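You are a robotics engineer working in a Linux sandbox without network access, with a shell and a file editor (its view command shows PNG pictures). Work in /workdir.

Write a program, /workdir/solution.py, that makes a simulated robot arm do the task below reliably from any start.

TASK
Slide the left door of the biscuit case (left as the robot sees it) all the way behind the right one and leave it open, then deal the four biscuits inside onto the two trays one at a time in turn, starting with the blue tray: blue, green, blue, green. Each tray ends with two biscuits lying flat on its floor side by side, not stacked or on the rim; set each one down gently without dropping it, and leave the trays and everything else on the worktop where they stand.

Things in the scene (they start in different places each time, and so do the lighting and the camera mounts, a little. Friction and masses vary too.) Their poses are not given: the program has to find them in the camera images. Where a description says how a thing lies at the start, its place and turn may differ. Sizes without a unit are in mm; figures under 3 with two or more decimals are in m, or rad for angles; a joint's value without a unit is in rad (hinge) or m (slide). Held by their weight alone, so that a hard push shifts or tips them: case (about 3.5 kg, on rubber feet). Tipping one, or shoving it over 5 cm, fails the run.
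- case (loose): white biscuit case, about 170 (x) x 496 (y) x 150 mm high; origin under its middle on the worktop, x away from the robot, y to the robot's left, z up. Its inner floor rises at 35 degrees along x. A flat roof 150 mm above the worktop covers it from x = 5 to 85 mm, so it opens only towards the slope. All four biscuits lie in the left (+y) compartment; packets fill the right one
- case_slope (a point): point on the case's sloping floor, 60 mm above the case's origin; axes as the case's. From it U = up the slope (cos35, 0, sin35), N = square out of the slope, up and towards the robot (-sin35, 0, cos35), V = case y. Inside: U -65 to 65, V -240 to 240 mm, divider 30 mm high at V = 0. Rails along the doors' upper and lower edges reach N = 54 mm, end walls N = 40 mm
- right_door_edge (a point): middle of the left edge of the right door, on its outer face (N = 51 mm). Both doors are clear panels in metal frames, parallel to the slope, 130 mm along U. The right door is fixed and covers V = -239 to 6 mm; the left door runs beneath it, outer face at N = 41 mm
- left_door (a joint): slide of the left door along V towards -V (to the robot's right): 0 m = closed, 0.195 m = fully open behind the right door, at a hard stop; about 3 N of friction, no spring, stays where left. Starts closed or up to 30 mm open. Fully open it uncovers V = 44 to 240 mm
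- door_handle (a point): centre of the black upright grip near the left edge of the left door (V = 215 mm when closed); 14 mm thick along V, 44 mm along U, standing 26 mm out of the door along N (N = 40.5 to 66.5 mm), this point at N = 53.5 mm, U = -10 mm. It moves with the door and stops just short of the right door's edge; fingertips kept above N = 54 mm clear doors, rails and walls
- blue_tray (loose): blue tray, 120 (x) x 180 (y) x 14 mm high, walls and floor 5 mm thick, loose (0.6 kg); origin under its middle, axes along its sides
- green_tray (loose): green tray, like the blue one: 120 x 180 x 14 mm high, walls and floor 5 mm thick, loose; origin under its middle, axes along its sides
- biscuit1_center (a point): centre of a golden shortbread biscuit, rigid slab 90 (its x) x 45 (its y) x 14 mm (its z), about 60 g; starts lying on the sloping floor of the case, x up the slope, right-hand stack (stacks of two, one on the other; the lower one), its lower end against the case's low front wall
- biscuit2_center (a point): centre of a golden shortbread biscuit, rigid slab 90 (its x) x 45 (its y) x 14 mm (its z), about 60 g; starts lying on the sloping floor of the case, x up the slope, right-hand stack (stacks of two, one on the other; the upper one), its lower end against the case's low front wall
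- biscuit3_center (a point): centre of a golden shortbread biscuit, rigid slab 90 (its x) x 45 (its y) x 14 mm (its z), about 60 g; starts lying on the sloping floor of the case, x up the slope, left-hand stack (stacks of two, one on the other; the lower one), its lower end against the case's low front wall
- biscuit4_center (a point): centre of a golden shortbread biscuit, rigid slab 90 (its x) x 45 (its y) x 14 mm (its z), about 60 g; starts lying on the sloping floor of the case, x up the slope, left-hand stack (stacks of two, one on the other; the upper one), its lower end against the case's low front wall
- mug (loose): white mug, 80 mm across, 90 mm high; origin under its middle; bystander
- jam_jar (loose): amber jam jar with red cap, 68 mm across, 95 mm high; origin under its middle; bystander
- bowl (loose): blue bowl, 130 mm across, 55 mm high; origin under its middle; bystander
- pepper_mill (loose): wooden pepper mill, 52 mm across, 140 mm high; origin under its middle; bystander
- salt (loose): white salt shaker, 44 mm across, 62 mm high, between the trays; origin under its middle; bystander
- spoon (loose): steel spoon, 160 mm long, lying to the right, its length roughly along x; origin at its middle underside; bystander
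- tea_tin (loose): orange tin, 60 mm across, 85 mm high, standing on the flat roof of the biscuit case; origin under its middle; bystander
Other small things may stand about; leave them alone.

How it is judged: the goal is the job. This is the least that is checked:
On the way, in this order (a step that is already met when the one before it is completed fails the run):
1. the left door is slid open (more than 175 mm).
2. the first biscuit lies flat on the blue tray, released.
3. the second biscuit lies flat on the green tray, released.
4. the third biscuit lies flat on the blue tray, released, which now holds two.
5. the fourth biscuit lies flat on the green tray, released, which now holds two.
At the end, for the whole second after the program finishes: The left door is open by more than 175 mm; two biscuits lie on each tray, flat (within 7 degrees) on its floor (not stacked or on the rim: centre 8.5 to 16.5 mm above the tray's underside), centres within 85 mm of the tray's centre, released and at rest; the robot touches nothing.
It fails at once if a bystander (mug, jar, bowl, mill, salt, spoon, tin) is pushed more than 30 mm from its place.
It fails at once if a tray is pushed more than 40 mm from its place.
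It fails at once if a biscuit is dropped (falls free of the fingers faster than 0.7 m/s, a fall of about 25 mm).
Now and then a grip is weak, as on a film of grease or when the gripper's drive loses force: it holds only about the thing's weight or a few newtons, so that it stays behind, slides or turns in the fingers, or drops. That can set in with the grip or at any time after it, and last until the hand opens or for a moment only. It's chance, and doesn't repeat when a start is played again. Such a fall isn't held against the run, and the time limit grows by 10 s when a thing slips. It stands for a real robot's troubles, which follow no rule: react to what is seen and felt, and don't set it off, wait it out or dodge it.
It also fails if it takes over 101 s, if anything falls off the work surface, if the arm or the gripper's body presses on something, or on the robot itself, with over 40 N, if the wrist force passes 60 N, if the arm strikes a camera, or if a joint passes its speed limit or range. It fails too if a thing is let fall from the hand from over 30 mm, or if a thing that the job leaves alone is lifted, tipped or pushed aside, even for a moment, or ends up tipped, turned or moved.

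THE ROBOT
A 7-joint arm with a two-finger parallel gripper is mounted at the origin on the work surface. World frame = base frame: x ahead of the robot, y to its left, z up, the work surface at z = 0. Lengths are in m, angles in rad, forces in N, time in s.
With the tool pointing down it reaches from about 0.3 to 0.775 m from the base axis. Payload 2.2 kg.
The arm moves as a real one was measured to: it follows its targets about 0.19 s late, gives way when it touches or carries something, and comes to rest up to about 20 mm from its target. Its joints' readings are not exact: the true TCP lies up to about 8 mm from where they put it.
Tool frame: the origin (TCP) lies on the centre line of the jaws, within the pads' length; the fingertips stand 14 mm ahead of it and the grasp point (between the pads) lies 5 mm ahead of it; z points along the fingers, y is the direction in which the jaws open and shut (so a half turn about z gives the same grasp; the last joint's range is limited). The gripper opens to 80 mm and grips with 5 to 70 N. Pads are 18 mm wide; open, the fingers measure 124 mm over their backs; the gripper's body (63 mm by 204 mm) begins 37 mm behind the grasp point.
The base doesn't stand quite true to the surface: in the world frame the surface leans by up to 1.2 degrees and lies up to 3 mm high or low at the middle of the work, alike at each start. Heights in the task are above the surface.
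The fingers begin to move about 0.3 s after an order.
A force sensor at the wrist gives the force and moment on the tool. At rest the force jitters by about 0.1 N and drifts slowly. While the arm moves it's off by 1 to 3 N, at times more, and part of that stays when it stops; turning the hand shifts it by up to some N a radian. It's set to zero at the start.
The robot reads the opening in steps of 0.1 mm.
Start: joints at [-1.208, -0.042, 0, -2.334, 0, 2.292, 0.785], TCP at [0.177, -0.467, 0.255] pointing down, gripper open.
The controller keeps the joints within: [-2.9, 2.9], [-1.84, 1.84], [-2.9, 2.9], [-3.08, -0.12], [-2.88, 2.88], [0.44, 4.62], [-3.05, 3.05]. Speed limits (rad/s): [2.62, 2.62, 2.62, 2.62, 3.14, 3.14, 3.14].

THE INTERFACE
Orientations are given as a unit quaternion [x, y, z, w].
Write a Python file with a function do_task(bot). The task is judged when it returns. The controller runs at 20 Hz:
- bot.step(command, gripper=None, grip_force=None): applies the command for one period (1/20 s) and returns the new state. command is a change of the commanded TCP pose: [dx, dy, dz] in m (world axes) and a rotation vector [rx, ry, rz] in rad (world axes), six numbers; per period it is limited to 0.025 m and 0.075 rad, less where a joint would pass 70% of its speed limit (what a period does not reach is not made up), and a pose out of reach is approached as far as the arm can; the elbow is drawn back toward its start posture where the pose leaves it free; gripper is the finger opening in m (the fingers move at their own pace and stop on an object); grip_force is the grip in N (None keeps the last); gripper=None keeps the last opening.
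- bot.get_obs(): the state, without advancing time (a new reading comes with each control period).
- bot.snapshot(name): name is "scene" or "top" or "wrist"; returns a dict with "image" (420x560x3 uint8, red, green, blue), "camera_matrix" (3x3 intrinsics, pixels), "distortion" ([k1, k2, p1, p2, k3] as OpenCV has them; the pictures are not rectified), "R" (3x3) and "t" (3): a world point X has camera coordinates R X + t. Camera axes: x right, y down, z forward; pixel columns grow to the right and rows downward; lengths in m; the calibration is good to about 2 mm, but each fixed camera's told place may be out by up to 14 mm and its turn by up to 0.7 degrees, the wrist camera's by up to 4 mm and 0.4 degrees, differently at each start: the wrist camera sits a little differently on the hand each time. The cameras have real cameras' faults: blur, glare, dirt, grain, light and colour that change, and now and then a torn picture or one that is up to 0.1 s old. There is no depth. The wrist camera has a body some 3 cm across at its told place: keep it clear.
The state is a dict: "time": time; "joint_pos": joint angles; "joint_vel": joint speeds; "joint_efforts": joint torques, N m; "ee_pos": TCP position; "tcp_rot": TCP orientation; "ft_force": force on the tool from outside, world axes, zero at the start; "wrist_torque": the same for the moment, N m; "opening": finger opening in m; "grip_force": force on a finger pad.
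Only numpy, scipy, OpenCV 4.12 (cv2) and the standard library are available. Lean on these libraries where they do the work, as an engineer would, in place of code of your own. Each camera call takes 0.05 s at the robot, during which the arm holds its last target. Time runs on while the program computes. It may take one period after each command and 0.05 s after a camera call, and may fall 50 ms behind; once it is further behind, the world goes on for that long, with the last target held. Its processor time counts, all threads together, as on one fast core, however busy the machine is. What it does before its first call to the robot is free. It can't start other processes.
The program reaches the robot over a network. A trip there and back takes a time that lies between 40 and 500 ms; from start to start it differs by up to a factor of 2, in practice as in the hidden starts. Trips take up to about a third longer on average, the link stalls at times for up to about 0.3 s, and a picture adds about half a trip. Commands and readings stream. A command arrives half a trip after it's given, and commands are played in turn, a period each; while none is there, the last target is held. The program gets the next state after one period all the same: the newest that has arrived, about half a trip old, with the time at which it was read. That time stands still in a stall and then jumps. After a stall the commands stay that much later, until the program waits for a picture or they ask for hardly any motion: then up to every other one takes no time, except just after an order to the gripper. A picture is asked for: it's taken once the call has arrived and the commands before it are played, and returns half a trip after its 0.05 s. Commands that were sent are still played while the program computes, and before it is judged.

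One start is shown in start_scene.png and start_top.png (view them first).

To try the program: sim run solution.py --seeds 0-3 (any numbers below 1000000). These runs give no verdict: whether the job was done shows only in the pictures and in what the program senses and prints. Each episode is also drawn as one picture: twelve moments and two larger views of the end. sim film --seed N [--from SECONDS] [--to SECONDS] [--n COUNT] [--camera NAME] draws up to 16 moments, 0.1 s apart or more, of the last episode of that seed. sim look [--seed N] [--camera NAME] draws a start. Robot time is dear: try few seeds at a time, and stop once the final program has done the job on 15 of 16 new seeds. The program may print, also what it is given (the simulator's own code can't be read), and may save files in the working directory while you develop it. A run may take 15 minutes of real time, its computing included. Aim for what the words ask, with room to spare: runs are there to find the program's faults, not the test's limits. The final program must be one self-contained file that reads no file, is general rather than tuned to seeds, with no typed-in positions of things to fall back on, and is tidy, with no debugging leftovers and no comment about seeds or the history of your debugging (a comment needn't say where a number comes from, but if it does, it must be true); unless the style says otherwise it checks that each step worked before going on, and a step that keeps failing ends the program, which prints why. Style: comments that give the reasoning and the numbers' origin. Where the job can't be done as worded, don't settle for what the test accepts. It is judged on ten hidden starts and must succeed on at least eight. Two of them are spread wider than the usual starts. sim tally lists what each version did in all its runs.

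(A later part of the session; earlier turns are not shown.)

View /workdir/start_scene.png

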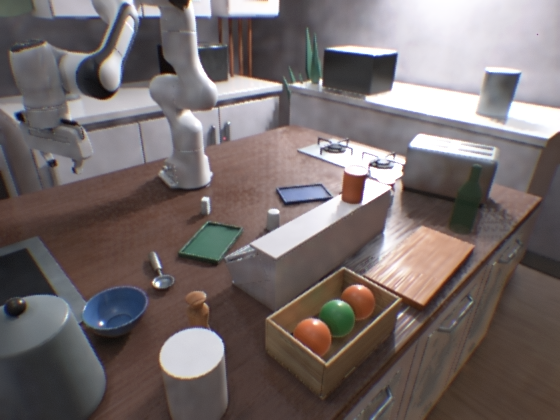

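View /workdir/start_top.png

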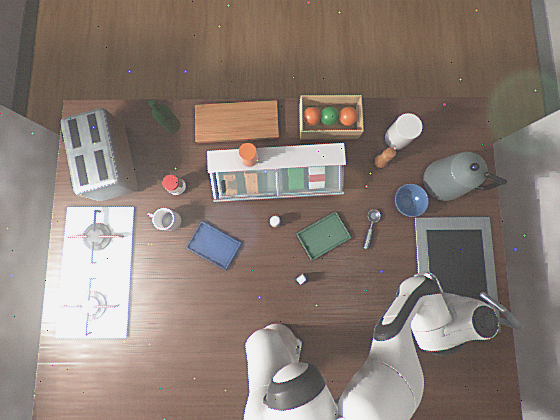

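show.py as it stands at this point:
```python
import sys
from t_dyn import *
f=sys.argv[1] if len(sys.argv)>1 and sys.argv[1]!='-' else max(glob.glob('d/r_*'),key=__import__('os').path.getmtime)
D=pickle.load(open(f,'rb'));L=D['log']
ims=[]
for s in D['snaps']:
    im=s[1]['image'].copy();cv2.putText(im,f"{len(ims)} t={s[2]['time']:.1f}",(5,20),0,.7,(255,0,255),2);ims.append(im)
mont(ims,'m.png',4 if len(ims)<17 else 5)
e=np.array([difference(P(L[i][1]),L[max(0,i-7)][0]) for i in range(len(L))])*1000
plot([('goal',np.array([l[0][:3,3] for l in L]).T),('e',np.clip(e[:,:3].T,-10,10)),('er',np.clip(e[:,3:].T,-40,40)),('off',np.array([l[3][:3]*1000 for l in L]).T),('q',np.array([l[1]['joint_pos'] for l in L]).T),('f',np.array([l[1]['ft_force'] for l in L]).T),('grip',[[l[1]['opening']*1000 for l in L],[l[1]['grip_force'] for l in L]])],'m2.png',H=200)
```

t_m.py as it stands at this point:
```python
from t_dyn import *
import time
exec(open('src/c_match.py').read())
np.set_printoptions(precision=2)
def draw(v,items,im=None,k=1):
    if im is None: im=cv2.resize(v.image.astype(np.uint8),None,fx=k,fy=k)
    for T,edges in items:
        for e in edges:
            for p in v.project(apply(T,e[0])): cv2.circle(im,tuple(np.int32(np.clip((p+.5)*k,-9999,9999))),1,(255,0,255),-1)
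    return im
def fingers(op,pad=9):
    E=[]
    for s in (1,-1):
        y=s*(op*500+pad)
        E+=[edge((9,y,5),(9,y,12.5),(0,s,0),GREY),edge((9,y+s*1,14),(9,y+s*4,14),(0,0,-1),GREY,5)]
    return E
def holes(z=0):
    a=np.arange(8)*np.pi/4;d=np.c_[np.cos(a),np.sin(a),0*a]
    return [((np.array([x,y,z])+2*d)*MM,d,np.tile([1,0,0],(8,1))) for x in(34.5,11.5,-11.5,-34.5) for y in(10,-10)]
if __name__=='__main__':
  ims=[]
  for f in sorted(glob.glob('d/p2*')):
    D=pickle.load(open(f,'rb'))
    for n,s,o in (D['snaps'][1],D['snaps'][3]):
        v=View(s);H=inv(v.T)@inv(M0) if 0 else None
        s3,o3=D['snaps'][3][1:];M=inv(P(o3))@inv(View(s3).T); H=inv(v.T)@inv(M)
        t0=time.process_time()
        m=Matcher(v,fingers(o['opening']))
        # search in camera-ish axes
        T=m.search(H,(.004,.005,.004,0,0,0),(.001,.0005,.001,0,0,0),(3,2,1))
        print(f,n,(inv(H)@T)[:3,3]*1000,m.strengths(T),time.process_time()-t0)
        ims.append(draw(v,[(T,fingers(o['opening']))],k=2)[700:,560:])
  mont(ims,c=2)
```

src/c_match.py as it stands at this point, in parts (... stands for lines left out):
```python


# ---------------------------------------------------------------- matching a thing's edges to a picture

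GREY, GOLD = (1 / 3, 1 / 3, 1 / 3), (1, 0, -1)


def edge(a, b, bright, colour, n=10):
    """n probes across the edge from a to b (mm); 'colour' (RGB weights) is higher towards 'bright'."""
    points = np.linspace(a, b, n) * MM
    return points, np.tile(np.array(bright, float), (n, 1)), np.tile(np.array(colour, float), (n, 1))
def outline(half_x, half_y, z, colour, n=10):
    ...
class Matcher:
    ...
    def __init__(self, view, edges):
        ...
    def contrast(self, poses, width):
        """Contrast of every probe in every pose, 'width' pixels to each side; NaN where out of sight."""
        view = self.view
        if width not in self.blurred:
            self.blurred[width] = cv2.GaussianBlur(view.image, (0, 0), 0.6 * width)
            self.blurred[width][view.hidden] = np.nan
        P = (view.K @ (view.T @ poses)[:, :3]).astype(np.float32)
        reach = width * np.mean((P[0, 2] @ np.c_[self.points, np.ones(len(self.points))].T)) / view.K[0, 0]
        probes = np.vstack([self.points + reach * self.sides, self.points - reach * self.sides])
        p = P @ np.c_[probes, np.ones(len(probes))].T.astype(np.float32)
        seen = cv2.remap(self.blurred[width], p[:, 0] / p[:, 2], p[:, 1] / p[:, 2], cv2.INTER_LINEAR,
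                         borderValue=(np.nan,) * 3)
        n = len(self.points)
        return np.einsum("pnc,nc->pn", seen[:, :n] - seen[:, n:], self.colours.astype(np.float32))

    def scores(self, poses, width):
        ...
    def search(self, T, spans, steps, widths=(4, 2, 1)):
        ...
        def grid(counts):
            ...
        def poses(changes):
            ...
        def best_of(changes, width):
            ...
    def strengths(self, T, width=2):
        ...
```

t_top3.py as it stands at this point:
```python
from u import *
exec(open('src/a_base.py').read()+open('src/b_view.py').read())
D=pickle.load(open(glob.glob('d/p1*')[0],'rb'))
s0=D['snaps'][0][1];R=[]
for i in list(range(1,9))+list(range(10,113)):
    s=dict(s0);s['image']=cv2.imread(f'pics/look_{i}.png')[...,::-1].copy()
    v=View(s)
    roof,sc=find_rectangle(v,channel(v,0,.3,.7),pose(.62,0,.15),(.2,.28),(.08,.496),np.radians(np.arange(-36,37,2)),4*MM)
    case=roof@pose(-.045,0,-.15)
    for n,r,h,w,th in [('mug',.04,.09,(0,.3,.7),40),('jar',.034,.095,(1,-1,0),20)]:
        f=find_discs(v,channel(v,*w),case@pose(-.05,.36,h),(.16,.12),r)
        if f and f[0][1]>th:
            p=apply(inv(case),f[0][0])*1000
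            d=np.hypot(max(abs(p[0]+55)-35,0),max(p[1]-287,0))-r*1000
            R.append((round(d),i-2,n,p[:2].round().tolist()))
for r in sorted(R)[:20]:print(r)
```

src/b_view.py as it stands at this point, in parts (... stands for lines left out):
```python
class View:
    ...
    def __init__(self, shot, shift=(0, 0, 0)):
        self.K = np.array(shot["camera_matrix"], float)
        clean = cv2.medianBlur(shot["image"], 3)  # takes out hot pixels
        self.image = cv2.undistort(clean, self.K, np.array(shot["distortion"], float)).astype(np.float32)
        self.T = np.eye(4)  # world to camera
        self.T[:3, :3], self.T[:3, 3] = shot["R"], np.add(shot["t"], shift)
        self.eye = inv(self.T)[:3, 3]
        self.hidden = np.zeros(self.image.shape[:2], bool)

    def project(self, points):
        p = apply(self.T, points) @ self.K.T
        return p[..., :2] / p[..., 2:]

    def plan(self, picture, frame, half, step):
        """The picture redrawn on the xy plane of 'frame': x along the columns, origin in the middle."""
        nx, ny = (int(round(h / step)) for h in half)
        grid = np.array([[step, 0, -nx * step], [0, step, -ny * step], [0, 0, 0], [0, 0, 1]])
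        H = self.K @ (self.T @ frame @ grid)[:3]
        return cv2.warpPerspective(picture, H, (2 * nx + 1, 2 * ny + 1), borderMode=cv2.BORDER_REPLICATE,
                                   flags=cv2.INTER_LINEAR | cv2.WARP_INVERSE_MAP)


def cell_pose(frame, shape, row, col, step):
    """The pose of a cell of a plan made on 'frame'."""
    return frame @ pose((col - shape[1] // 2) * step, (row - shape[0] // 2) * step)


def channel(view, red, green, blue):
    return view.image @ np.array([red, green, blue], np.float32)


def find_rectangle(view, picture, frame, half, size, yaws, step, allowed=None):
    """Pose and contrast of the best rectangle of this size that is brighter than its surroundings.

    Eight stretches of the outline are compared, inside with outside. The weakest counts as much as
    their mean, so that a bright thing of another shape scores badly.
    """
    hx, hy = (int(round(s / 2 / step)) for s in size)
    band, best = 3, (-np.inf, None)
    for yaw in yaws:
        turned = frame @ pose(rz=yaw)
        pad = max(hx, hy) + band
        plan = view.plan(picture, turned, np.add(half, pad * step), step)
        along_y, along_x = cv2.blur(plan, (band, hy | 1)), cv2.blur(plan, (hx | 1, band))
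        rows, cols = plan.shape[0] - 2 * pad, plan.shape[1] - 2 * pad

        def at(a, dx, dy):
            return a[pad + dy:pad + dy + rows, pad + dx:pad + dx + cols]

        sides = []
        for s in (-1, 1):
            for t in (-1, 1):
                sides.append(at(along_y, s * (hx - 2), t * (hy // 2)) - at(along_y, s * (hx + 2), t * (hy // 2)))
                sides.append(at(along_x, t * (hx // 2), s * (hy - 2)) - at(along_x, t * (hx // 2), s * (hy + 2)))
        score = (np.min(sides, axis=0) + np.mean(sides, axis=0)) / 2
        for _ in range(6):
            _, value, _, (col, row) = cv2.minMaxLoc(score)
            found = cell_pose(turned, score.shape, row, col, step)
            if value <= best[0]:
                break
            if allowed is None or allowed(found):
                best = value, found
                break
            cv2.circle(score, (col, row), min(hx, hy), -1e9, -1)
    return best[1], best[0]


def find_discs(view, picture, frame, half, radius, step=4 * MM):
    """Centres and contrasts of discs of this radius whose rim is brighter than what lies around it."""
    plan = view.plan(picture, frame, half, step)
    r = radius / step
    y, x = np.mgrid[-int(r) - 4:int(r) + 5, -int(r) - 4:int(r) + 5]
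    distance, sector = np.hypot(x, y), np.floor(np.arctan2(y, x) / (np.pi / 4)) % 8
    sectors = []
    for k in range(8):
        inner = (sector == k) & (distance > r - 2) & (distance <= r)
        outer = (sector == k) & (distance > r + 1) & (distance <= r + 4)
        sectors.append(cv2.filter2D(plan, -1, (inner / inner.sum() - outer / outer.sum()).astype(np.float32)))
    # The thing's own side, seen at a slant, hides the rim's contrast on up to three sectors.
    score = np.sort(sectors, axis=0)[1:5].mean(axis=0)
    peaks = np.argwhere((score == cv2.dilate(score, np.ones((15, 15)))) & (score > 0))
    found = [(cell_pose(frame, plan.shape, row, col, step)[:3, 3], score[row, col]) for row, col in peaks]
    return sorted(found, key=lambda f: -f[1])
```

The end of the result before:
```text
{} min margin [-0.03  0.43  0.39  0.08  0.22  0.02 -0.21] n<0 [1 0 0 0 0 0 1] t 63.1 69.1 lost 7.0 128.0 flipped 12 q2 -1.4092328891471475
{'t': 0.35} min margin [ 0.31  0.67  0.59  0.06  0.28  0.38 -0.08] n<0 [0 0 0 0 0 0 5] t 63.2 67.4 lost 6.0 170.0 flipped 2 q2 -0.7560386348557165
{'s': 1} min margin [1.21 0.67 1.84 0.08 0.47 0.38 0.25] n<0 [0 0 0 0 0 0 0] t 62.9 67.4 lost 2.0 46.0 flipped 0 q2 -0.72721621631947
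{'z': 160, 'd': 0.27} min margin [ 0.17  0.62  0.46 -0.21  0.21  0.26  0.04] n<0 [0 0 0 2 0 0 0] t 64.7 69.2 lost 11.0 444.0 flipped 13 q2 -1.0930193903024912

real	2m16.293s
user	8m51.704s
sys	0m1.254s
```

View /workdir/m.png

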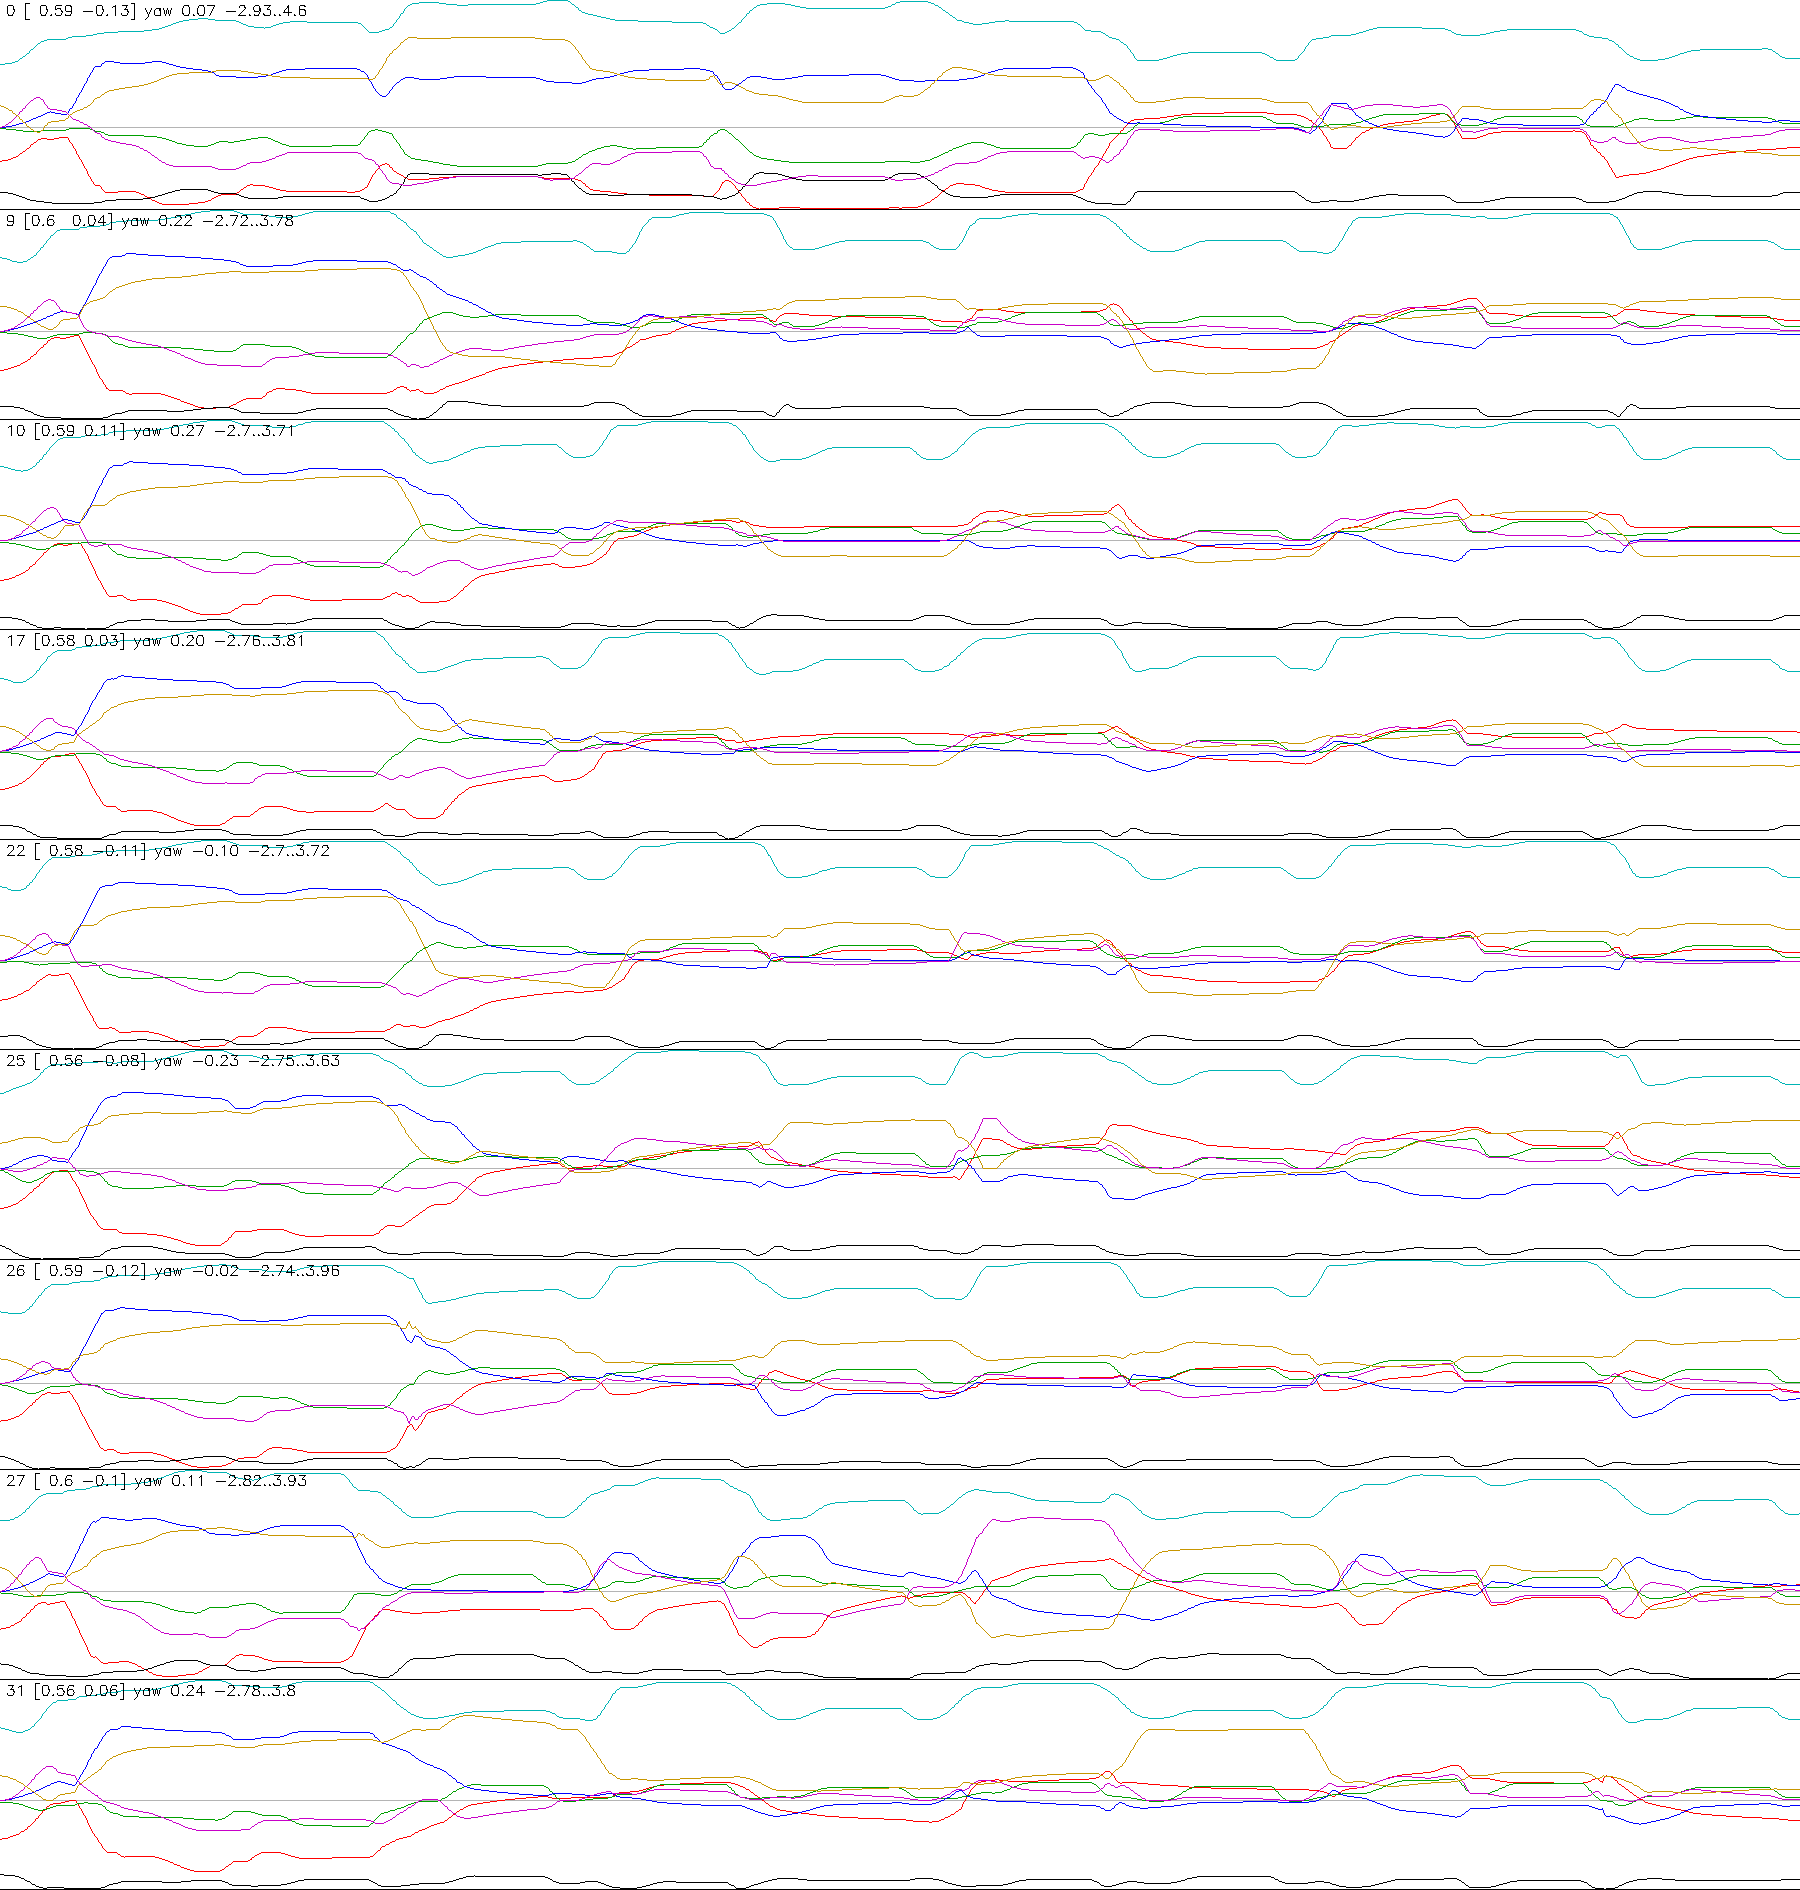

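```bash
cd /workdir; python3 - <<'E'
s=open('src/c_match.py').read()
s=s.replace('GREY, GOLD = (1 / 3, 1 / 3, 1 / 3), (1, 0, -1)','''# Red, green and blue weights that make a thing brighter than the red-brown worktop around it.
GREY, WHITE, GOLD = (1 / 3, 1 / 3, 1 / 3), (0, 0.3, 0.7), (0.5, 0.7, -1)
TRAY_COLOUR = {"blue": (-0.5, -0.5, 1), "green": (-0.75, 1, -0.25)}''')
s=s.replace("            self.blurred[width][view.hidden] = np.nan\n","            self.blurred[width][view.hidden] = np.nan\n")
open('src/c_match.py','w').write(s)
s=open('src/b_view.py').read()
s=s.replace('''def channel(view, red, green, blue):
    return view.image @ np.array([red, green, blue], np.float32)


''','')
s=s.replace('''    def plan(self, picture''','''    def channel(self, weights):
        return self.image @ np.array(weights, np.float32)

    def plan(self, picture''')
s=s.replace('def find_rectangle(view, picture,','def find_rectangle(view, colour,').replace("    band, best = 3, (-np.inf, None)","    picture, band, best = view.channel(colour), 3, (-np.inf, None)")
s=s.replace('def find_discs(view, picture,','def find_discs(view, colour,').replace("    plan = view.plan(picture, frame, half, step)\n    r =","    plan = view.plan(view.channel(colour), frame, half, step)\n    r =")
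s=s.replace('''        self.T = np.eye(4)  # world to camera
        self.T[:3, :3], self.T[:3, 3] = shot["R"], np.add(shot["t"], shift)
        self.eye = inv(self.T)[:3, 3]
        self.hidden = np.zeros(self.image.shape[:2], bool)
''','''        self.T = np.eye(4)  # world to camera
        self.T[:3, :3], self.T[:3, 3] = shot["R"], np.add(shot["t"], shift)
        self.hidden = np.zeros(self.image.shape[:2], bool)

    @property
    def eye(self):
        return inv(self.T)[:3, 3]
''')
open('src/b_view.py','w').write(s)
s=open('src/a_base.py').read()
s+='''
ROOF = pose(45 * MM, 0, 150 * MM)         # case frame to the middle of the roof
HANDLE_OPEN = 20 * MM                     # V of the handle at the hard stop: 215 - 195
THICKNESS = 14 * MM                       # of a biscuit, whose pose is that of the middle of its top face
TRAY_FLOOR = 5 * MM
# Measured in wrist pictures: V of the two stacks (each varies by some mm), and the holes in a biscuit's top.
STACK_V = {"right": 105 * MM, "left": 185 * MM}
HOLES = np.array([(x, y, 0) for x in (34.5, 11.5, -11.5, -34.5) for y in (10, -10)]) * MM
# Radius, height, colour weights and least contrast of the bystanders that the hand can come near.
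BYSTANDERS = {"mug": (0.040, 0.090, (0, 0.3, 0.7), 20), "salt": (0.022, 0.062, (0, 0.3, 0.7), 20),
              "jar": (0.034, 0.095, (1, -1, 0), 20), "bowl": (0.065, 0.055, (-1, 0, 1), 20)}
'''
open('src/a_base.py','w').write(s)
E
cat > src/e_see.py <<'E'


# ---------------------------------------------------------------- seeing the things

def survey(view):
    """Case pose, tray poses and bystanders (centre of the top, radius) from the top camera; None if unsure."""
    # The searches cover what the arm can reach; the case opens towards the robot.
    roof, contrast = find_rectangle(view, WHITE, pose(0.65, 0, 0.15), (0.22, 0.3), (0.08, 0.496),
                                    np.radians(np.arange(-40, 41, 2)), 4 * MM)
    if contrast < 20:
        return None
    roof = Matcher(view, outline(40, 248, 0, WHITE, 20)).search(roof, (0,) * 6, (.004, .004, 0, 0, 0, .02), (1,))
    case = roof @ inv(ROOF)
    trays = {}
    for name, colour in TRAY_COLOUR.items():
        tray, contrast = find_rectangle(view, colour, pose(0.4, 0, 0.012), (0.35, 0.55), (0.12, 0.18),
                                        np.radians(np.arange(-90, 90, 6)), 5 * MM, lambda T: beside(case, T[:3, 3]))
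        if contrast < 6:
            return None
        tray = Matcher(view, outline(60, 90, 0, colour)).search(tray, (0,) * 6, (.005, .005, 0, 0, 0, .08), (1,))
        trays[name] = tray @ pose(z=-0.012)

    bystanders = []
    left, right = sorted((T[1, 3] for T in trays.values()), reverse=True)
    for name, (radius, height, colour, least) in BYSTANDERS.items():
        found = [(p, c) for p, c in find_discs(view, colour, pose(0.52, 0, height), (0.24, 0.54), radius)
                 if c > least and beside(case, p) and not any(within(T, p, 0.06, 0.09) for T in trays.values())
                 and (name != "salt" or right < p[1] < left)]
        # A runner-up that matches nearly as well is kept too: avoiding a phantom costs little.
        bystanders += [(p, radius) for p, c in found[:2] if c > 0.7 * found[0][1]]
    return case, trays, bystanders


def within(frame, point, half_x, half_y):
    x, y, _ = apply(inv(frame), point)
    return abs(x) < half_x and abs(y) < half_y


def beside(case, point):
    return not within(case, point, 0.095, 0.255)


def camera_shift(view, hand, opening):
    """The wrist camera's mounting error, from where it sees the fingers; None if it does not see them.

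    Each finger shows a black pad, 9.2 mm thick, beside a white back whose corner is seen at x = 7,
    z = 11.1 mm in the tool frame (means over several starts, checked by touching a biscuit).
    """
    edges = []
    for side in (1, -1):
        y = side * (opening / 2 / MM + 9.2)
        edges += [edge((7, y, 2), (7, y, 9.5), (0, side, 0), GREY),
                  edge((7, y + side, 11.1), (7, y + 4 * side, 11.1), (0, 0, -1), GREY, 5)]
    matcher = Matcher(view, edges)
    seen = matcher.search(hand, (.005, .005, .005, 0, 0, 0), (.001, .0005, .001, 0, 0, 0), (3, 2, 1))
    shift, strength = seen[:3, 3] - hand[:3, 3], matcher.strengths(seen)
    if min(strength[0], strength[2], max(strength[1], strength[3])) < 10 or np.linalg.norm(shift) > 8 * MM:
        return None
    return view.T[:3, :3] @ shift


def see_case(view, slope):
    """The slope's frame from a wrist picture of the left compartment, given a guess; None if unsure."""
    # The end wall's outer edge, the front rail's outer edge and the roof's front edge, in (U, V, N).
    edges = [edge((-55, 248, 40), (45, 248, 40), (0, -1, 0), (-0.7, 0.5, 0.7), 25),
             edge((-71, 40, 54), (-71, 240, 54), (1, 0, 0), (-0.5, 0.5, 0.7), 25),
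             edge((53, 40, 68), (53, 240, 68), (1, 0, 0), GREY, 25)]
    stacks = [(p + (-0.02, v, 0.028), side, colour) for v in STACK_V.values()
              for p, side, colour in outline(45, 22.5, 0, (1, 0, -1), 6)]
    slope = Matcher(view, edges + stacks).search(slope, (.033, .033, .012, 0, 0, .04),
                                                 (.003, .003, .004, 0, 0, .02), (6, 3))
    matcher = Matcher(view, edges)
    slope = matcher.search(slope, (0,) * 6, (.002, .002, .004, 0, 0, .01), (3, 1))
    if matcher.strengths(slope)[:2].min() < 6:
        return None
    # The holes of the right stack, never behind the handle, give the distance best, if glare allows.
    biscuit = see_biscuit(view, slope @ pose(-0.02, STACK_V["right"], 0.028))
    if biscuit is not None:
        u, _, n = apply(inv(slope), biscuit[:3, 3])
        slope = slope @ pose(u + 0.02, 0, n - 0.028)
        slope = Matcher(view, edges[:1]).search(slope, (0, .005, 0, 0, 0, 0), (0, .001, 0, 0, 0, 0), (2, 1))
    return slope


def see_handle(view, slope, v):
    """V of the door's handle, looked for within 30 mm of v; None if it is not there."""
    matcher = Matcher(view, outline(22, 7, 0, np.negative(GREY)))
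    handle = matcher.search(slope @ pose(-0.01, v, 0.0665), (.004, .03, 0, 0, 0, 0), (.002, .001, 0, 0, 0, 0), (3, 2))
    strength = matcher.strengths(handle, 4)
    return apply(inv(slope), handle[:3, 3])[1] if np.sort(strength)[2] > 8 else None


def see_tray(view, tray, name):
    """A tray's pose from a wrist picture, given a guess; None if unsure."""
    # A wall's outline is its top edge, or its foot when the camera is outside it.
    x, y, _ = apply(inv(tray), view.eye) / MM
    edges = []
    for s in (1, -1):
        zx, zy = (1 if s * x > 60 else 13), (1 if s * y > 90 else 13)
        edges += [edge((60 * s, -80, zx), (60 * s, 80, zx), (-s, 0, 0), TRAY_COLOUR[name], 24),
                  edge((-52, 90 * s, zy), (52, 90 * s, zy), (0, -s, 0), TRAY_COLOUR[name], 20)]
    matcher = Matcher(view, edges)
    seen = matcher.search(tray, (.024, .024, .012, 0, 0, .06), (.003, .003, .004, 0, 0, .03), (6, 3, 1))
    return seen if np.sort(matcher.strengths(seen, 3))[1] > 6 else None


def hole_edges():
    turn = np.arange(8) * np.pi / 4
    out = np.c_[np.cos(turn), np.sin(turn), np.zeros(8)]
    return [(hole + 2 * MM * out, out, np.tile(GOLD, (8, 1))) for hole in HOLES]


def fit_holes(view, biscuit, tilt, least):
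    """The pose that fits the holes seen near those of 'biscuit'; None with fewer than 'least' of them.

    'tilt' is how far (rad) the biscuit may be expected to lean from the pose given.
    """
    step, reach = 0.25 * MM, 16
    picture = view.channel((0.5, 0.5, 0))
    for _ in range(2):
        plan = view.plan(picture, biscuit, (0.045, 0.022), step)
        # A hole, 4 mm across, is darker than the biscuit on every side of it.
        smooth = cv2.GaussianBlur(plan, (0, 0), 3)
        dark = cv2.GaussianBlur(cv2.morphologyEx(smooth, cv2.MORPH_BLACKHAT, np.ones((31, 31))), (0, 0), 3)
        model, pixels = [], []
        for hole in HOLES:
            col, row = (np.array(plan.shape[::-1]) // 2 + np.round(hole[:2] / step)).astype(int)
            patch = dark[row - reach:row + reach + 1, col - reach:col + reach + 1]
            _, depth, _, (dc, dr) = cv2.minMaxLoc(patch)
            if depth < 8 or not (0 < dc < 2 * reach and 0 < dr < 2 * reach):
                continue
            col, row = col + dc - reach, row + dr - reach
            blob = cv2.moments(np.maximum(dark[row - 12:row + 13, col - 12:col + 13] - depth / 2, 0))
            centre = cell_pose(biscuit, plan.shape, row - 12 + blob["m01"] / blob["m00"],
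                               col - 12 + blob["m10"] / blob["m00"], step)
            pixel = view.project(centre[:3, 3])
            if 6 < pixel[0] < picture.shape[1] - 6 and 6 < pixel[1] < picture.shape[0] - 6:
                model.append(hole)
                pixels.append(pixel)
        if len(model) < least:
            return None

        def misfit(c):
            # In units of 1 pixel; a hole's centre is good to about 0.3 of one.
            return np.r_[(view.project(apply(biscuit @ pose(*c), model)) - pixels).ravel(), 0.3 * c[3:5] / tilt]

        fit = least_squares(misfit, np.zeros(6), loss="cauchy", x_scale=(MM,) * 3 + (0.02,) * 3, max_nfev=25)
        biscuit = biscuit @ pose(*fit.x)
    good = np.linalg.norm(fit.fun[:-2].reshape(-1, 2), axis=1) < 1.5
    return biscuit if good.sum() >= least else None


def see_biscuit(view, biscuit, tilt=0.02, spans=(.010, .010, .009, 0, 0, .08)):
    """A biscuit's pose from a wrist picture, given a guess; None if there is none."""
    steps = np.where(np.array(spans) > 0, (.002, .002, .003, .08, .08, .04), 0)
    rough = Matcher(view, outline(45, 22.5, 0, GOLD) + hole_edges()).search(biscuit, spans, steps, (3, 2))
    return fit_holes(view, rough, tilt, 5)


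def see_held(view, biscuit):
    """Pose of the biscuit in the fingers, which may have slid or turned; the camera sees its front half."""
    edges = hole_edges()[:4] + [edge((45, -18, -12), (45, 18, -12), (-1, 0, 0), GOLD, 16)]
    for spans in ((.004, .002, .004, 0, .06, 0), (.016, .002, .008, 0, .6, 0)):
        rough = Matcher(view, edges).search(biscuit, spans, (.002, .002, .002, 0, .06, 0), (6, 3))
        seen = fit_holes(view, rough, 0.1, 4)
        if seen is not None:
            return seen
    return None
E
cat > src/f_task.py <<'E'


# ---------------------------------------------------------------- room for the hand

# Boxes (centre, half sizes) in the tool frame: the gripper's body, the wrist camera, and the space
# taken by the open fingers or a biscuit in them.
BODY = np.array([(0, 0, -92), (31.5, 102, 60)]) * MM
CAMERA = np.array([(76, -21, -79), (16, 16, 16)]) * MM
LOAD = np.array([(0, 0, -7), (48, 48, 25)]) * MM


def obstacle_points(slope, bystanders):
    """Points on the upper edges of the case (door open) and the bystanders."""
    def line(a, b):
        return np.linspace(a, b, int(np.linalg.norm(np.subtract(a, b)) / 12) + 2) * MM

    on_slope = [line((u, -248, 54), (u, 248, 54)) for u in (-71, -65)]
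    on_slope += [line((-65, v, 51), (65, v, 51)) for v in (-240, -160, -80, 6)]
    on_slope += [line((-65, v, 40), (65, v, 40)) for v in (44, 240, 248)]
    on_slope += [line((-32, v, 66.5), (12, v, 66.5)) for v in (13, 27)]
    # The tin may stand anywhere along the roof.
    on_case = [line((x, -248, z), (x, 248, z)) for x, z in ((5, 145), (5, 150), (15, 175), (15, 205), (15, 235))]
    points = [apply(slope, np.vstack(on_slope)), apply(slope @ inv(SLOPE), np.vstack(on_case))]
    turn = np.linspace(0, 2 * np.pi, 32, endpoint=False)
    for centre, radius in bystanders:
        # 5 mm are added for the top camera's coarse pixels (3.7 mm on the worktop).
        ring = centre + (radius + 5 * MM) * np.c_[np.cos(turn), np.sin(turn), 0 * turn]
        points += [ring, ring - (0, 0, 0.02), centre[None]]
    return np.vstack(points)


def clearance(hand, points, boxes=(BODY, CAMERA)):
    """Distance from the hand to the nearest point; negative when one is inside it."""
    local, least = apply(inv(hand), points), np.inf
    for centre, half in boxes:
        out = np.abs(local - centre) - half
        least = min(least, (np.linalg.norm(np.maximum(out, 0), axis=1) + np.minimum(out.max(axis=1), 0)).min())
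    return least


def tips(frame, x, y, z, roll=0.0, pitch=0.0):
    """The hand pointing down the z axis of 'frame' with its fingertips at (x, y, z) mm.

    A positive roll raises its +y end; a positive pitch leans it towards -x, away from the camera's side.
    """
    return frame @ pose(x * MM, y * MM, z * MM, rx=roll) @ pose(ry=-pitch) @ pose(z=TIP) @ DOWN


def backed(hand, distance):
    """The hand drawn back along its fingers."""
    return hand @ pose(z=-distance)


def half_turns(frame, case):
    """The frame and its half turn, as far as the last joint allows a hand aligned with them; nearest first."""
    options = []
    for turned in (frame, frame @ pose(rz=np.pi)):
        turn = yaw_of(inv(case) @ turned)
        # Pointing down, the last joint stands at 45 degrees + bearing - yaw.
        last_joint = np.pi / 4 + np.arctan2(frame[1, 3], frame[0, 3]) - yaw_of(case) - turn
        options.append((abs(turn) + 10 * max(abs(last_joint) - 2.7, 0), turned))
    options.sort(key=lambda option: option[0])
    return [turned for k, (cost, turned) in enumerate(options) if k == 0 or cost < 2.3]


def plan_tray(tray, case, points):
    """The tray's frame as the hand will face it, and the y (mm) of its biscuits: (set down, final) for each.

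    The biscuits lie across the tray, side by side. Centres 66 mm or more apart and at most 41 mm from
    the middle leave 21 mm for a finger 14 mm thick. The gripper's body then juts up to 53 mm over the
    tray's end, lower than the case's rail, the mug or the salt. Where one of them is in the way, the
    first biscuit is set down further in and nudged to that end.
    """
    layouts = [(0, (36, 36), (-36, -36))]
    for s in (1, -1):
        layouts += [(1, (26 * s, 26 * s), (-41 * s, -41 * s))]
        layouts += [(4, (-10 * s, 31 * s), (-y * s, -y * s)) for y in (37, 41)]
    best = (-np.inf,)
    for k, frame in enumerate(half_turns(tray, case)):
        for cost, first, second in layouts:
            room = min(clearance(tips(frame, 0, y, 2), points) for y in (first[0], second[0]))
            best = max(best, (min(room / MM, 10) - cost - 2 * k, frame, [first, second]), key=lambda b: b[0])
    return best[1:]


# ---------------------------------------------------------------- the job

GRIP_FORCE = 30   # N: fifty times a biscuit's weight
PITCH = 0.05      # leaning back by this keeps the wrist camera 12 mm or more from the roof's edge
TRAY_VIEW = (8, -21, 145)  # fingertips over a tray's middle where the camera sees all of it
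UP = np.array([0, 0, 1.0])


class Job:
    def __init__(self, bot):
        self.arm = Arm(bot)
        self.dealt = {name: [] for name in TRAY_COLOUR}

    def say(self, text):
        print(f"{self.arm.state['time']:5.1f} s  {text}")

    def see(self, recognise, camera="wrist", tries=3, rest=7):
        """The first answer that 'recognise' gives on up to 'tries' pictures (one may be torn), or None."""
        for attempt in range(tries):
            answer = recognise(self.arm.look(camera, 1 if attempt else rest))
            if answer is not None:
                return answer
        return None

    def swing(self, *poses, then, stop=None):
        return self.arm.swing(*poses, then=then, stop=stop,
                              clearance=lambda hand: clearance(hand, self.points, (BODY, CAMERA, LOAD)))

    @property
    def case(self):
        return self.slope @ inv(SLOPE)

    def set_slope(self, slope):
        self.slope = slope
        self.points = obstacle_points(slope, self.bystanders)

    def overview(self, v, distance):
        """The hand with its camera aimed at the compartment. It tilts in the arm's own plane only:
        raised like this the upper arm is upright, and a sideways tilt would swing the elbow round."""
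        aim = apply(self.slope, (-0.01, v, 0.04))
        hand = pose(*aim)
        for _ in range(3):
            tilted = pose(rz=np.arctan2(hand[1, 3], hand[0, 3])) @ pose(ry=-0.55)
            along = tilted[:3, :3].T @ self.slope[:3, 1]
            hand = tilted @ pose(rz=np.arctan2(-along[0], along[1])) @ DOWN
            # The camera looks 20.6 degrees back towards the fingers.
            hand[:3, 3] = aim - hand[:3, :3] @ (CAMERA[0] + distance * np.array([-0.352, 0, 0.936]))
        return hand

    def run(self):
        self.find_things()
        self.open_door()
        for count, name in enumerate(("blue", "green", "blue", "green"), 1):
            self.deal(name)
            self.say(f"biscuit {count} lies on the {name} tray")

    def find_things(self):
        arm = self.arm
        found = self.see(survey, "top", tries=5, rest=0)
        if found is None:
            raise Failure("the top camera does not show the case and both trays")
        case, trays, self.bystanders = found
        self.set_slope(case @ SLOPE)
        plans = {name: plan_tray(tray, case, self.points) for name, tray in trays.items()}

        def calibrate_and_see(view):
            shift = camera_shift(view, arm.pose, arm.opening)
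            if shift is None:
                return None
            view.T[:3, 3] += shift
            arm.camera_shift = arm.camera_shift + shift
            return see_case(view, self.slope)

        arm.jaws(22 * MM)  # both fingertips are in the picture up to about 30 mm
        self.swing(self.overview(0.16, 0.245), then=[tips(self.slope, -10, v, 55) for v in (245, 30)])
        arm.measure_delay()
        slope = self.see(calibrate_and_see, tries=2)
        if slope is None:
            arm.move(self.overview(0.15, 0.29))
            slope = self.see(calibrate_and_see)
        if slope is None:
            raise Failure("the wrist camera does not show the fingers and the case")

        # All that the top camera saw shares its error, so it is moved along with the case.
        seen = slope @ inv(SLOPE)
        anchor = (0, 0.16, 0)
        level = pose(*apply(seen, anchor), rz=yaw_of(seen)) @ inv(pose(*anchor))
        correction = level @ inv(case)
        self.trays = {name: correction @ frame for name, (frame, _) in plans.items()}
        self.slots = {name: slots for name, (_, slots) in plans.items()}
        self.bystanders = [(apply(correction, centre), radius) for centre, radius in self.bystanders]
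        self.set_slope(slope)

    def open_door(self):
        """Push the handle with the back of the shut fingers, 28 mm thick together."""
        arm, handle = self.arm, 215
        arm.jaws(0)
        for _ in range(3):
            # At N = 52 the fingertips are midway between the glass and the top of the handle.
            start = tips(self.slope, -10, handle + 30, 52)
            self.swing(backed(start, 0.035), then=[start, tips(self.slope, -10, 30, 52)])
            arm.settle(5 * MM, 0.8)
            blocked = arm.touch_guard(12)  # the door needs about 3 N, the case slides at over 20
            arm.move(start, speed=0.1, stop=blocked)
            unloaded, along = arm.offset.copy(), self.slope[:3, 1]
            # The fingers meet the stop at V = 41; the arm yields some 10 mm under the door's friction.
            if arm.move(tips(self.slope, -10, 35, 52), speed=0.17, stop=blocked, free_axis=along):
                arm.move(tips(self.slope, -10, 12, 52), speed=0.05, stop=blocked, free_axis=along)
            arm.wait(blocked, 0.25)
            arm.offset = unloaded
            v = apply(inv(self.slope), arm.pose[:3, 3])[1] / MM
            arm.move(tips(self.slope, -10, v + 12, 56), tips(self.slope, -12, min(v + 15, 200), 110))
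            seen = self.see(lambda view: see_handle(view, self.slope, max(v - 21, 20) * MM))
            if seen is not None and seen < HANDLE_OPEN + 5 * MM:
                self.say(f"the door is open: handle at V = {seen / MM:.0f} mm")
                break
            handle = 215 if seen is None else seen / MM
        else:
            raise Failure("the door does not slide open")
        # The upper biscuits go first, so that a finger never has a whole stack beside it; the lower
        # right one goes last, as it needs the left stack's place (see 'pick').
        self.stock = [self.slope @ pose(-0.02, STACK_V[side], level * THICKNESS)
                      for level, side in ((2, "right"), (2, "left"), (1, "left"), (1, "right"))]

    def deal(self, name):
        """Bring one biscuit to this tray, fetching it again if it gets away."""
        biscuit = self.stock.pop(0)
        for _ in range(6):
            held = self.pick(biscuit)
            if held is not None:
                done, biscuit = self.place(name, held, biscuit)
                if done:
                    return
            if biscuit is None or held is None:
                biscuit = self.search()
        raise Failure(f"six tries did not bring a biscuit to the {name} tray")

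    def pick(self, biscuit):
        """Grip the biscuit expected at this pose. Returns its pose in the tool frame, or None."""
        arm = self.arm
        for _ in range(3):
            arm.jaws(57 * MM, GRIP_FORCE)
            hover = self.hover(biscuit)
            self.swing(hover, then=[tips(biscuit, 0, 0, -10, pitch=PITCH)])
            biscuit = self.see(lambda view: see_biscuit(view, biscuit), tries=2)
            if biscuit is None:
                self.say("no biscuit where one was expected")
                return None
            u, v, n = apply(inv(self.slope), biscuit[:3, 3]) / MM
            hand, opening, room = self.grasp(biscuit)
            self.say(f"biscuit at {u:.1f} {v:.1f} {n:.1f} room {room / MM:.1f}")
            if room > 2 * MM or beside(self.case, biscuit[:3, 3]) or v > 135:
                return self.grip(biscuit, hand, opening)
            # Down here the gripper's body would land on the handle, so the biscuit is first pushed left,
            # with the hand rolled by 20 degrees to stay above the handle.
            frame = self.slope @ pose(u * MM, v * MM, n * MM)
            self.nudge(frame @ pose(-0.005), 146 - v, -0.35, PITCH)
            biscuit = frame @ pose(y=(146 - v) * MM)
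        return None

    def hover(self, biscuit):
        """The hand where its camera sees the whole biscuit from close by, and is clear of things."""
        options = [tips(biscuit, -4, 0, height) for height in (62, 76, 90, 110)]
        return next((hand for hand in options if clearance(hand, self.points, (BODY, CAMERA, LOAD)) > 0.012),
                    options[-1])

    def grasp(self, biscuit):
        """Hand pose, opening and clearance of the plainest grasp across the biscuit that has room.

        The fingertips stop 3.5 mm short of its underside. Rolling the hand lifts one end of its body
        over the door's handle or a bystander.
        """
        best = (-np.inf,)
        for roll, shift in ((0, 0), (-0.05, 0), (-0.1, 0), (0.05, -2), (0.1, -4)):
            for x, pitch in ((-1, PITCH), (-10, 0.3), (10, -0.3))[:3 if beside(self.case, biscuit[:3, 3]) else 1]:
                hand = tips(biscuit, x, shift, 20 * abs(roll) - 10.5, roll, pitch)
                room = clearance(hand, self.points)
                score = min(room / MM, 5) - 8 * abs(roll) - 3 * abs(pitch)
                best = max(best, (score, hand, (56 - 2 * shift) * MM, room), key=lambda b: b[0])
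        return best[1:]

    def lower(self, hand, travel, stop=None):
        """Line up 'travel' short of this pose, then feel the way to it. False if something is in the way."""
        arm = self.arm
        arm.move(backed(hand, travel), speed=0.12)
        arm.settle(1.5 * MM, 1.2, free_axis=hand[:3, 2])
        touched = arm.touch_guard(5)
        if arm.move(hand, speed=0.045, stop=touched):
            arm.settle(1.3 * MM, 1.0, stop=touched)
        self.say(f"  lowered {apply(inv(hand), arm.pose[:3, 3]) / MM} {np.degrees(difference(arm.pose, hand)[3:])} touched {touched()}")
        # A touch within 3 mm of the goal is the floor, and no harm.
        short = -apply(inv(hand), arm.pose[:3, 3])[2]
        if touched():
            arm.move(backed(hand, short + 2 * MM))
        return short < 3 * MM

    def grip(self, biscuit, hand, opening):
        arm = self.arm
        arm.jaws(opening)
        if self.lower(hand, 0.017):
            arm.jaws(30 * MM, GRIP_FORCE)
            arm.wait(lambda: arm.state["grip_force"] > 0.8 * GRIP_FORCE or arm.opening < 40 * MM, 1.3)
            if 42 * MM < arm.opening < 49 * MM:
                held = inv(arm.pose) @ biscuit
                # Closing centres it between the pads and squares it with them.
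                pitch = np.arctan2(held[2, 0], held[0, 0])
                return pose(held[0, 3], 0, held[2, 3], ry=-pitch) @ inv(DOWN)
            self.say(f"no grip: the fingers stand {arm.opening / MM:.0f} mm apart")
            arm.jaws(opening)
            arm.wait(lambda: arm.opening > opening - 3 * MM, 1.0)
        else:
            self.say("a finger landed on something")
        arm.move(backed(hand, 0.08))
        return None

    def nudge(self, biscuit, distance, roll=0.0, pitch=0.0):
        """Push a biscuit 'distance' mm along its y with the back of the shut fingers."""
        arm, side = self.arm, np.sign(distance)
        # The fingers' back touches 22.5 + 14 mm from the biscuit's middle; they come down 6 mm from there.
        # Their lowest corner goes 8 mm below its top.
        z = 14 * np.sin(abs(roll)) - 8
        start = tips(biscuit, 0, -side * 42.5, z, roll, pitch)
        end = tips(biscuit, 0, distance - side * 36.5, z, roll, pitch)
        arm.jaws(0)
        arm.move(backed(start, 0.035))
        arm.wait(lambda: arm.opening < 10 * MM, 1.5)
        if self.lower(start, 0.016):
            arm.move(end, speed=0.06, stop=arm.touch_guard(6))
            arm.settle(2 * MM, 0.5)
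        arm.move(backed(arm.goal, 0.03) @ pose(y=side * 0.004))

    def place(self, name, held, source):
        """Carry the biscuit from 'source' to its slot. Returns (True, None) when it lies there; else
        (False, its pose) or, if that is not known, (False, None)."""
        arm = self.arm
        y_down, y_final = self.slots[name][len(self.dealt[name])]

        def lost():
            return arm.opening < 40 * MM

        # Out along the biscuit's normal until it is above the rail, easing off the front wall.
        self.last_seen = source[:3, 3]
        lifted = moved(arm.goal, np.r_[source[:3, :3] @ (0.005, 0, 0.105), 0, 0, 0])
        over = tips(self.trays[name], *TRAY_VIEW)
        self.swing(lifted, over, then=[tips(self.trays[name], 0, y_down, 8)], stop=lost)
        for _ in range(3):
            seen = None if lost() else self.see(lambda view: self.see_tray_and_load(view, name, held))
            if lost():
                break
            if seen is None:
                raise Failure(f"the wrist camera does not show the {name} tray")
            self.trays[name], held = tray, held = seen
            hand = tray @ pose(0, y_down * MM, TRAY_FLOOR + THICKNESS) @ inv(held)
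            if self.set_down(hand, lost):
                return self.check_tray(name, arm.pose @ held, y_final)
            if lost():
                break
            self.say("the biscuit did not come to rest on the tray's floor")
            arm.move(moved(arm.goal, np.r_[0.04 * UP, 0, 0, 0]), over)
        else:
            raise Failure(f"the biscuit cannot be set down on the {name} tray")
        self.say("the biscuit slipped from the fingers")
        self.last_seen = arm.pose[:3, 3]
        return False, None

    def see_tray_and_load(self, view, name, held):
        hand = self.arm.pose
        biscuit = see_held(view, hand @ held)
        if biscuit is not None:
            self.say(f"  held {difference(inv(hand) @ biscuit, held) * 1000} {(inv(hand) @ biscuit)[:3, 3] * 1000}")
            held = inv(hand) @ biscuit
        corners = [(x, y, z) for x in (-0.01, 0.048) for y in (-0.026, 0.026) for z in (0, -THICKNESS)]
        shape = cv2.convexHull(np.int32(view.project(apply(hand @ held, corners))))
        view.hidden = cv2.fillConvexPoly(np.zeros(view.hidden.shape, np.uint8), shape, 1) > 0
        tray = see_tray(view, self.trays[name], name)
        if tray is not None:
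            self.say(f"  tray {difference(tray, self.trays[name]) * 1000}")
        return None if tray is None else (tray, held)

    def set_down(self, hand, lost):
        """Lower the biscuit until the tray is felt, and let go if that is at the height of its floor."""
        arm = self.arm

        def raised(height):
            return moved(hand, np.r_[height * UP, 0, 0, 0])

        # It lines up 6 mm above the rim, then sinks at no more than 30 mm/s.
        if not arm.move(raised(0.06), raised(0.015), speed=0.25, stop=lost):
            return False
        arm.settle(2 * MM, 1.2, stop=lost, free_axis=UP)
        rest = arm.force(4)[2]

        def landed():
            return arm.force()[2] - rest > 2.2 or lost()

        if arm.move(raised(-0.02), speed=0.03, stop=landed, free_axis=UP):
            arm.wait(landed, 0.5)
        height = arm.pose[2, 3] - hand[2, 3]
        self.say(f"  down {difference(arm.pose, hand) * 1000} {landed()}")
        # The rim stands 9 mm above the floor.
        if lost() or not landed() or height > 5.5 * MM:
            return False
        arm.jaws(55 * MM)
        arm.move(raised(height - 2 * MM), free_axis=UP)  # takes the load off while the fingers start to move
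        return arm.wait(lambda: arm.opening > 51 * MM, 2.0)

    def check_tray(self, name, biscuit, y_final):
        """Nudge the biscuit to its place if it is not there, and see that it lies flat inside the walls."""
        arm = self.arm
        for _ in range(3):
            y = apply(inv(self.trays[name]), biscuit[:3, 3])[1] / MM
            route = [moved(arm.goal, np.r_[0.04 * UP, 0, 0, 0])]
            if not self.dealt[name] and (y_final - y) * np.sign(y_final) > 8:
                arm.move(tips(self.trays[name], 0, y, 35))
                self.nudge(self.trays[name] @ pose(0, y * MM, TRAY_FLOOR + THICKNESS), y_final - y)
                biscuit = moved(biscuit, np.r_[self.trays[name][:3, 1] * (y_final - y) * MM, 0, 0, 0])
                route = []
            arm.move(*route, tips(self.trays[name], *TRAY_VIEW))

            def both(view):
                tray, seen = see_tray(view, self.trays[name], name), see_biscuit(view, biscuit, 0.05)
                return None if tray is None or seen is None else (tray, seen)

            seen = self.see(both, rest=5)
            if seen is None:
                self.last_seen = biscuit[:3, 3]
                return False, None
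            self.trays[name], biscuit = seen
            local = inv(self.trays[name]) @ biscuit
            self.say(f"  lies {difference(local, np.eye(4)) * 1000}")
            # On the rim, one end is 9 mm up: 6 degrees or more, and the middle 4.5 mm or more.
            if local[2, 2] < np.cos(0.09) or local[2, 3] > TRAY_FLOOR + THICKNESS + 4.5 * MM:
                self.say("the biscuit does not lie flat")
                return False, biscuit
            if self.dealt[name] or (y_final - local[1, 3] / MM) * np.sign(y_final) <= 8:
                self.dealt[name].append(biscuit)
                return True, None
        raise Failure(f"the biscuit on the {name} tray cannot be moved aside")

    def search(self):
        raise Failure("lost")


def do_task(bot):
    job = Job(bot)
    try:
        job.run()
    except Failure as failure:
        job.say(f"stopped: {failure}")
E
cat > build.sh <<'E'
cat src/{a_base,b_view,c_match,d_arm,e_see,f_task}.py > solution.py; cat solution.py src/z_log.py > dev.py
E
bash build.sh; sim run dev.py --seeds 10; python3 show.py
```

```text
seed 10: ran (67.48 s, 1.49 s of it while the program computed)
  peaks (forces smoothed over 0.04 s; joint_speed as a share of its limit): {'wrist_N': 12.19, 'joint_speed': 0.66}
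  printed:
     10.6 s  the door is open: handle at V = 18 mm
     11.6 s  biscuit at -20.7 103.6 29.4 room 5.5
     14.3 s    lowered [ 0.8  0.4 -1.1] [-0.1 -0.1 -0.1] touched False
     17.0 s    held [ -3.1  -0.5   0.4 104.8   8.2  -1.6] [-2.1 -0.5  6.2]
     17.0 s    tray [ 1.4  7.5 -2.5  0.   0.  -1.9]
     19.5 s    down [-1.4 -1.2  2.9 -0.3  8.7 -3.4] True
     21.5 s    lies [  2.7  35.5  23.1  40.9 -22.8 -16.7]
     21.5 s  biscuit 1 lies on the blue tray
     23.4 s  biscuit at -19.4 185.1 30.9 room 11.1
     25.6 s    lowered [ 0.4  0.  -1.1] [-0.  -0.1 -0.1] touched False
     29.1 s    held [-0.2  2.3  0.2 -6.6  0.9  1.1] [0.4 2.3 4.3]
     29.1 s    tray [-8.1 -3.8 -8.2  0.   0.   5.6]
     31.6 s    down [-0.8 -0.7  1.3 -1.7 -2.7 -2.2] True
     33.7 s    lies [  1.9  37.4  20.7  18.2 -19.5  -6.5]
     33.7 s  biscuit 2 lies on the green tray
     36.2 s  biscuit at -18.1 184.4 17.5 room 7.7
     38.6 s    lowered [-1.   0.1 -0.7] [-0.1  0.3  0.1] touched False
     41.3 s    held [ -3.7  -0.9   0.4   4.8 -34.8   1.1] [-0.8 -0.9  4.2]
     41.3 s    tray [ 0.3  1.1  3.   0.   0.  -9.4]
     44.0 s    down [ 0.8  0.1 -0.4  2.  -1.5  5.1] True
     45.9 s    lies [  6.  -35.1  22.4  30.7 -19.2  -0.3]
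     45.9 s  biscuit 3 lies on the blue tray
     47.9 s  biscuit at -20.4 96.8 15.4 room -8.7
     51.8 s    lowered [-0.9 -0.6 -1.5] [ 0.4 -0.4  0.1] touched False
     55.5 s  biscuit at -20.5 148.9 16.0 room 7.0
     58.3 s    lowered [ 1.2 -0.  -0.9] [ 0.  -0.1 -0. ] touched False
     61.6 s    held [ 0.4  1.7 -0.7 -4.8 -2.3  3.1] [0.5 1.7 3.3]
     61.6 s    tray [-0.6  1.6 -0.5  0.   0.  -5.6]
     64.0 s    down [ 0.4 -0.4  0.7 -0.6 -1.4 -2.3] True
     66.0 s    lies [  2.3 -34.1  19.3  17.6 -12.6  -6.1]
     66.0 s  biscuit 4 lies on the green tray
    saved d/r_16419283863.pkl delay 6
seed 10 drawn, picture: /workdir/pics/film_10_10.png
1 run
```

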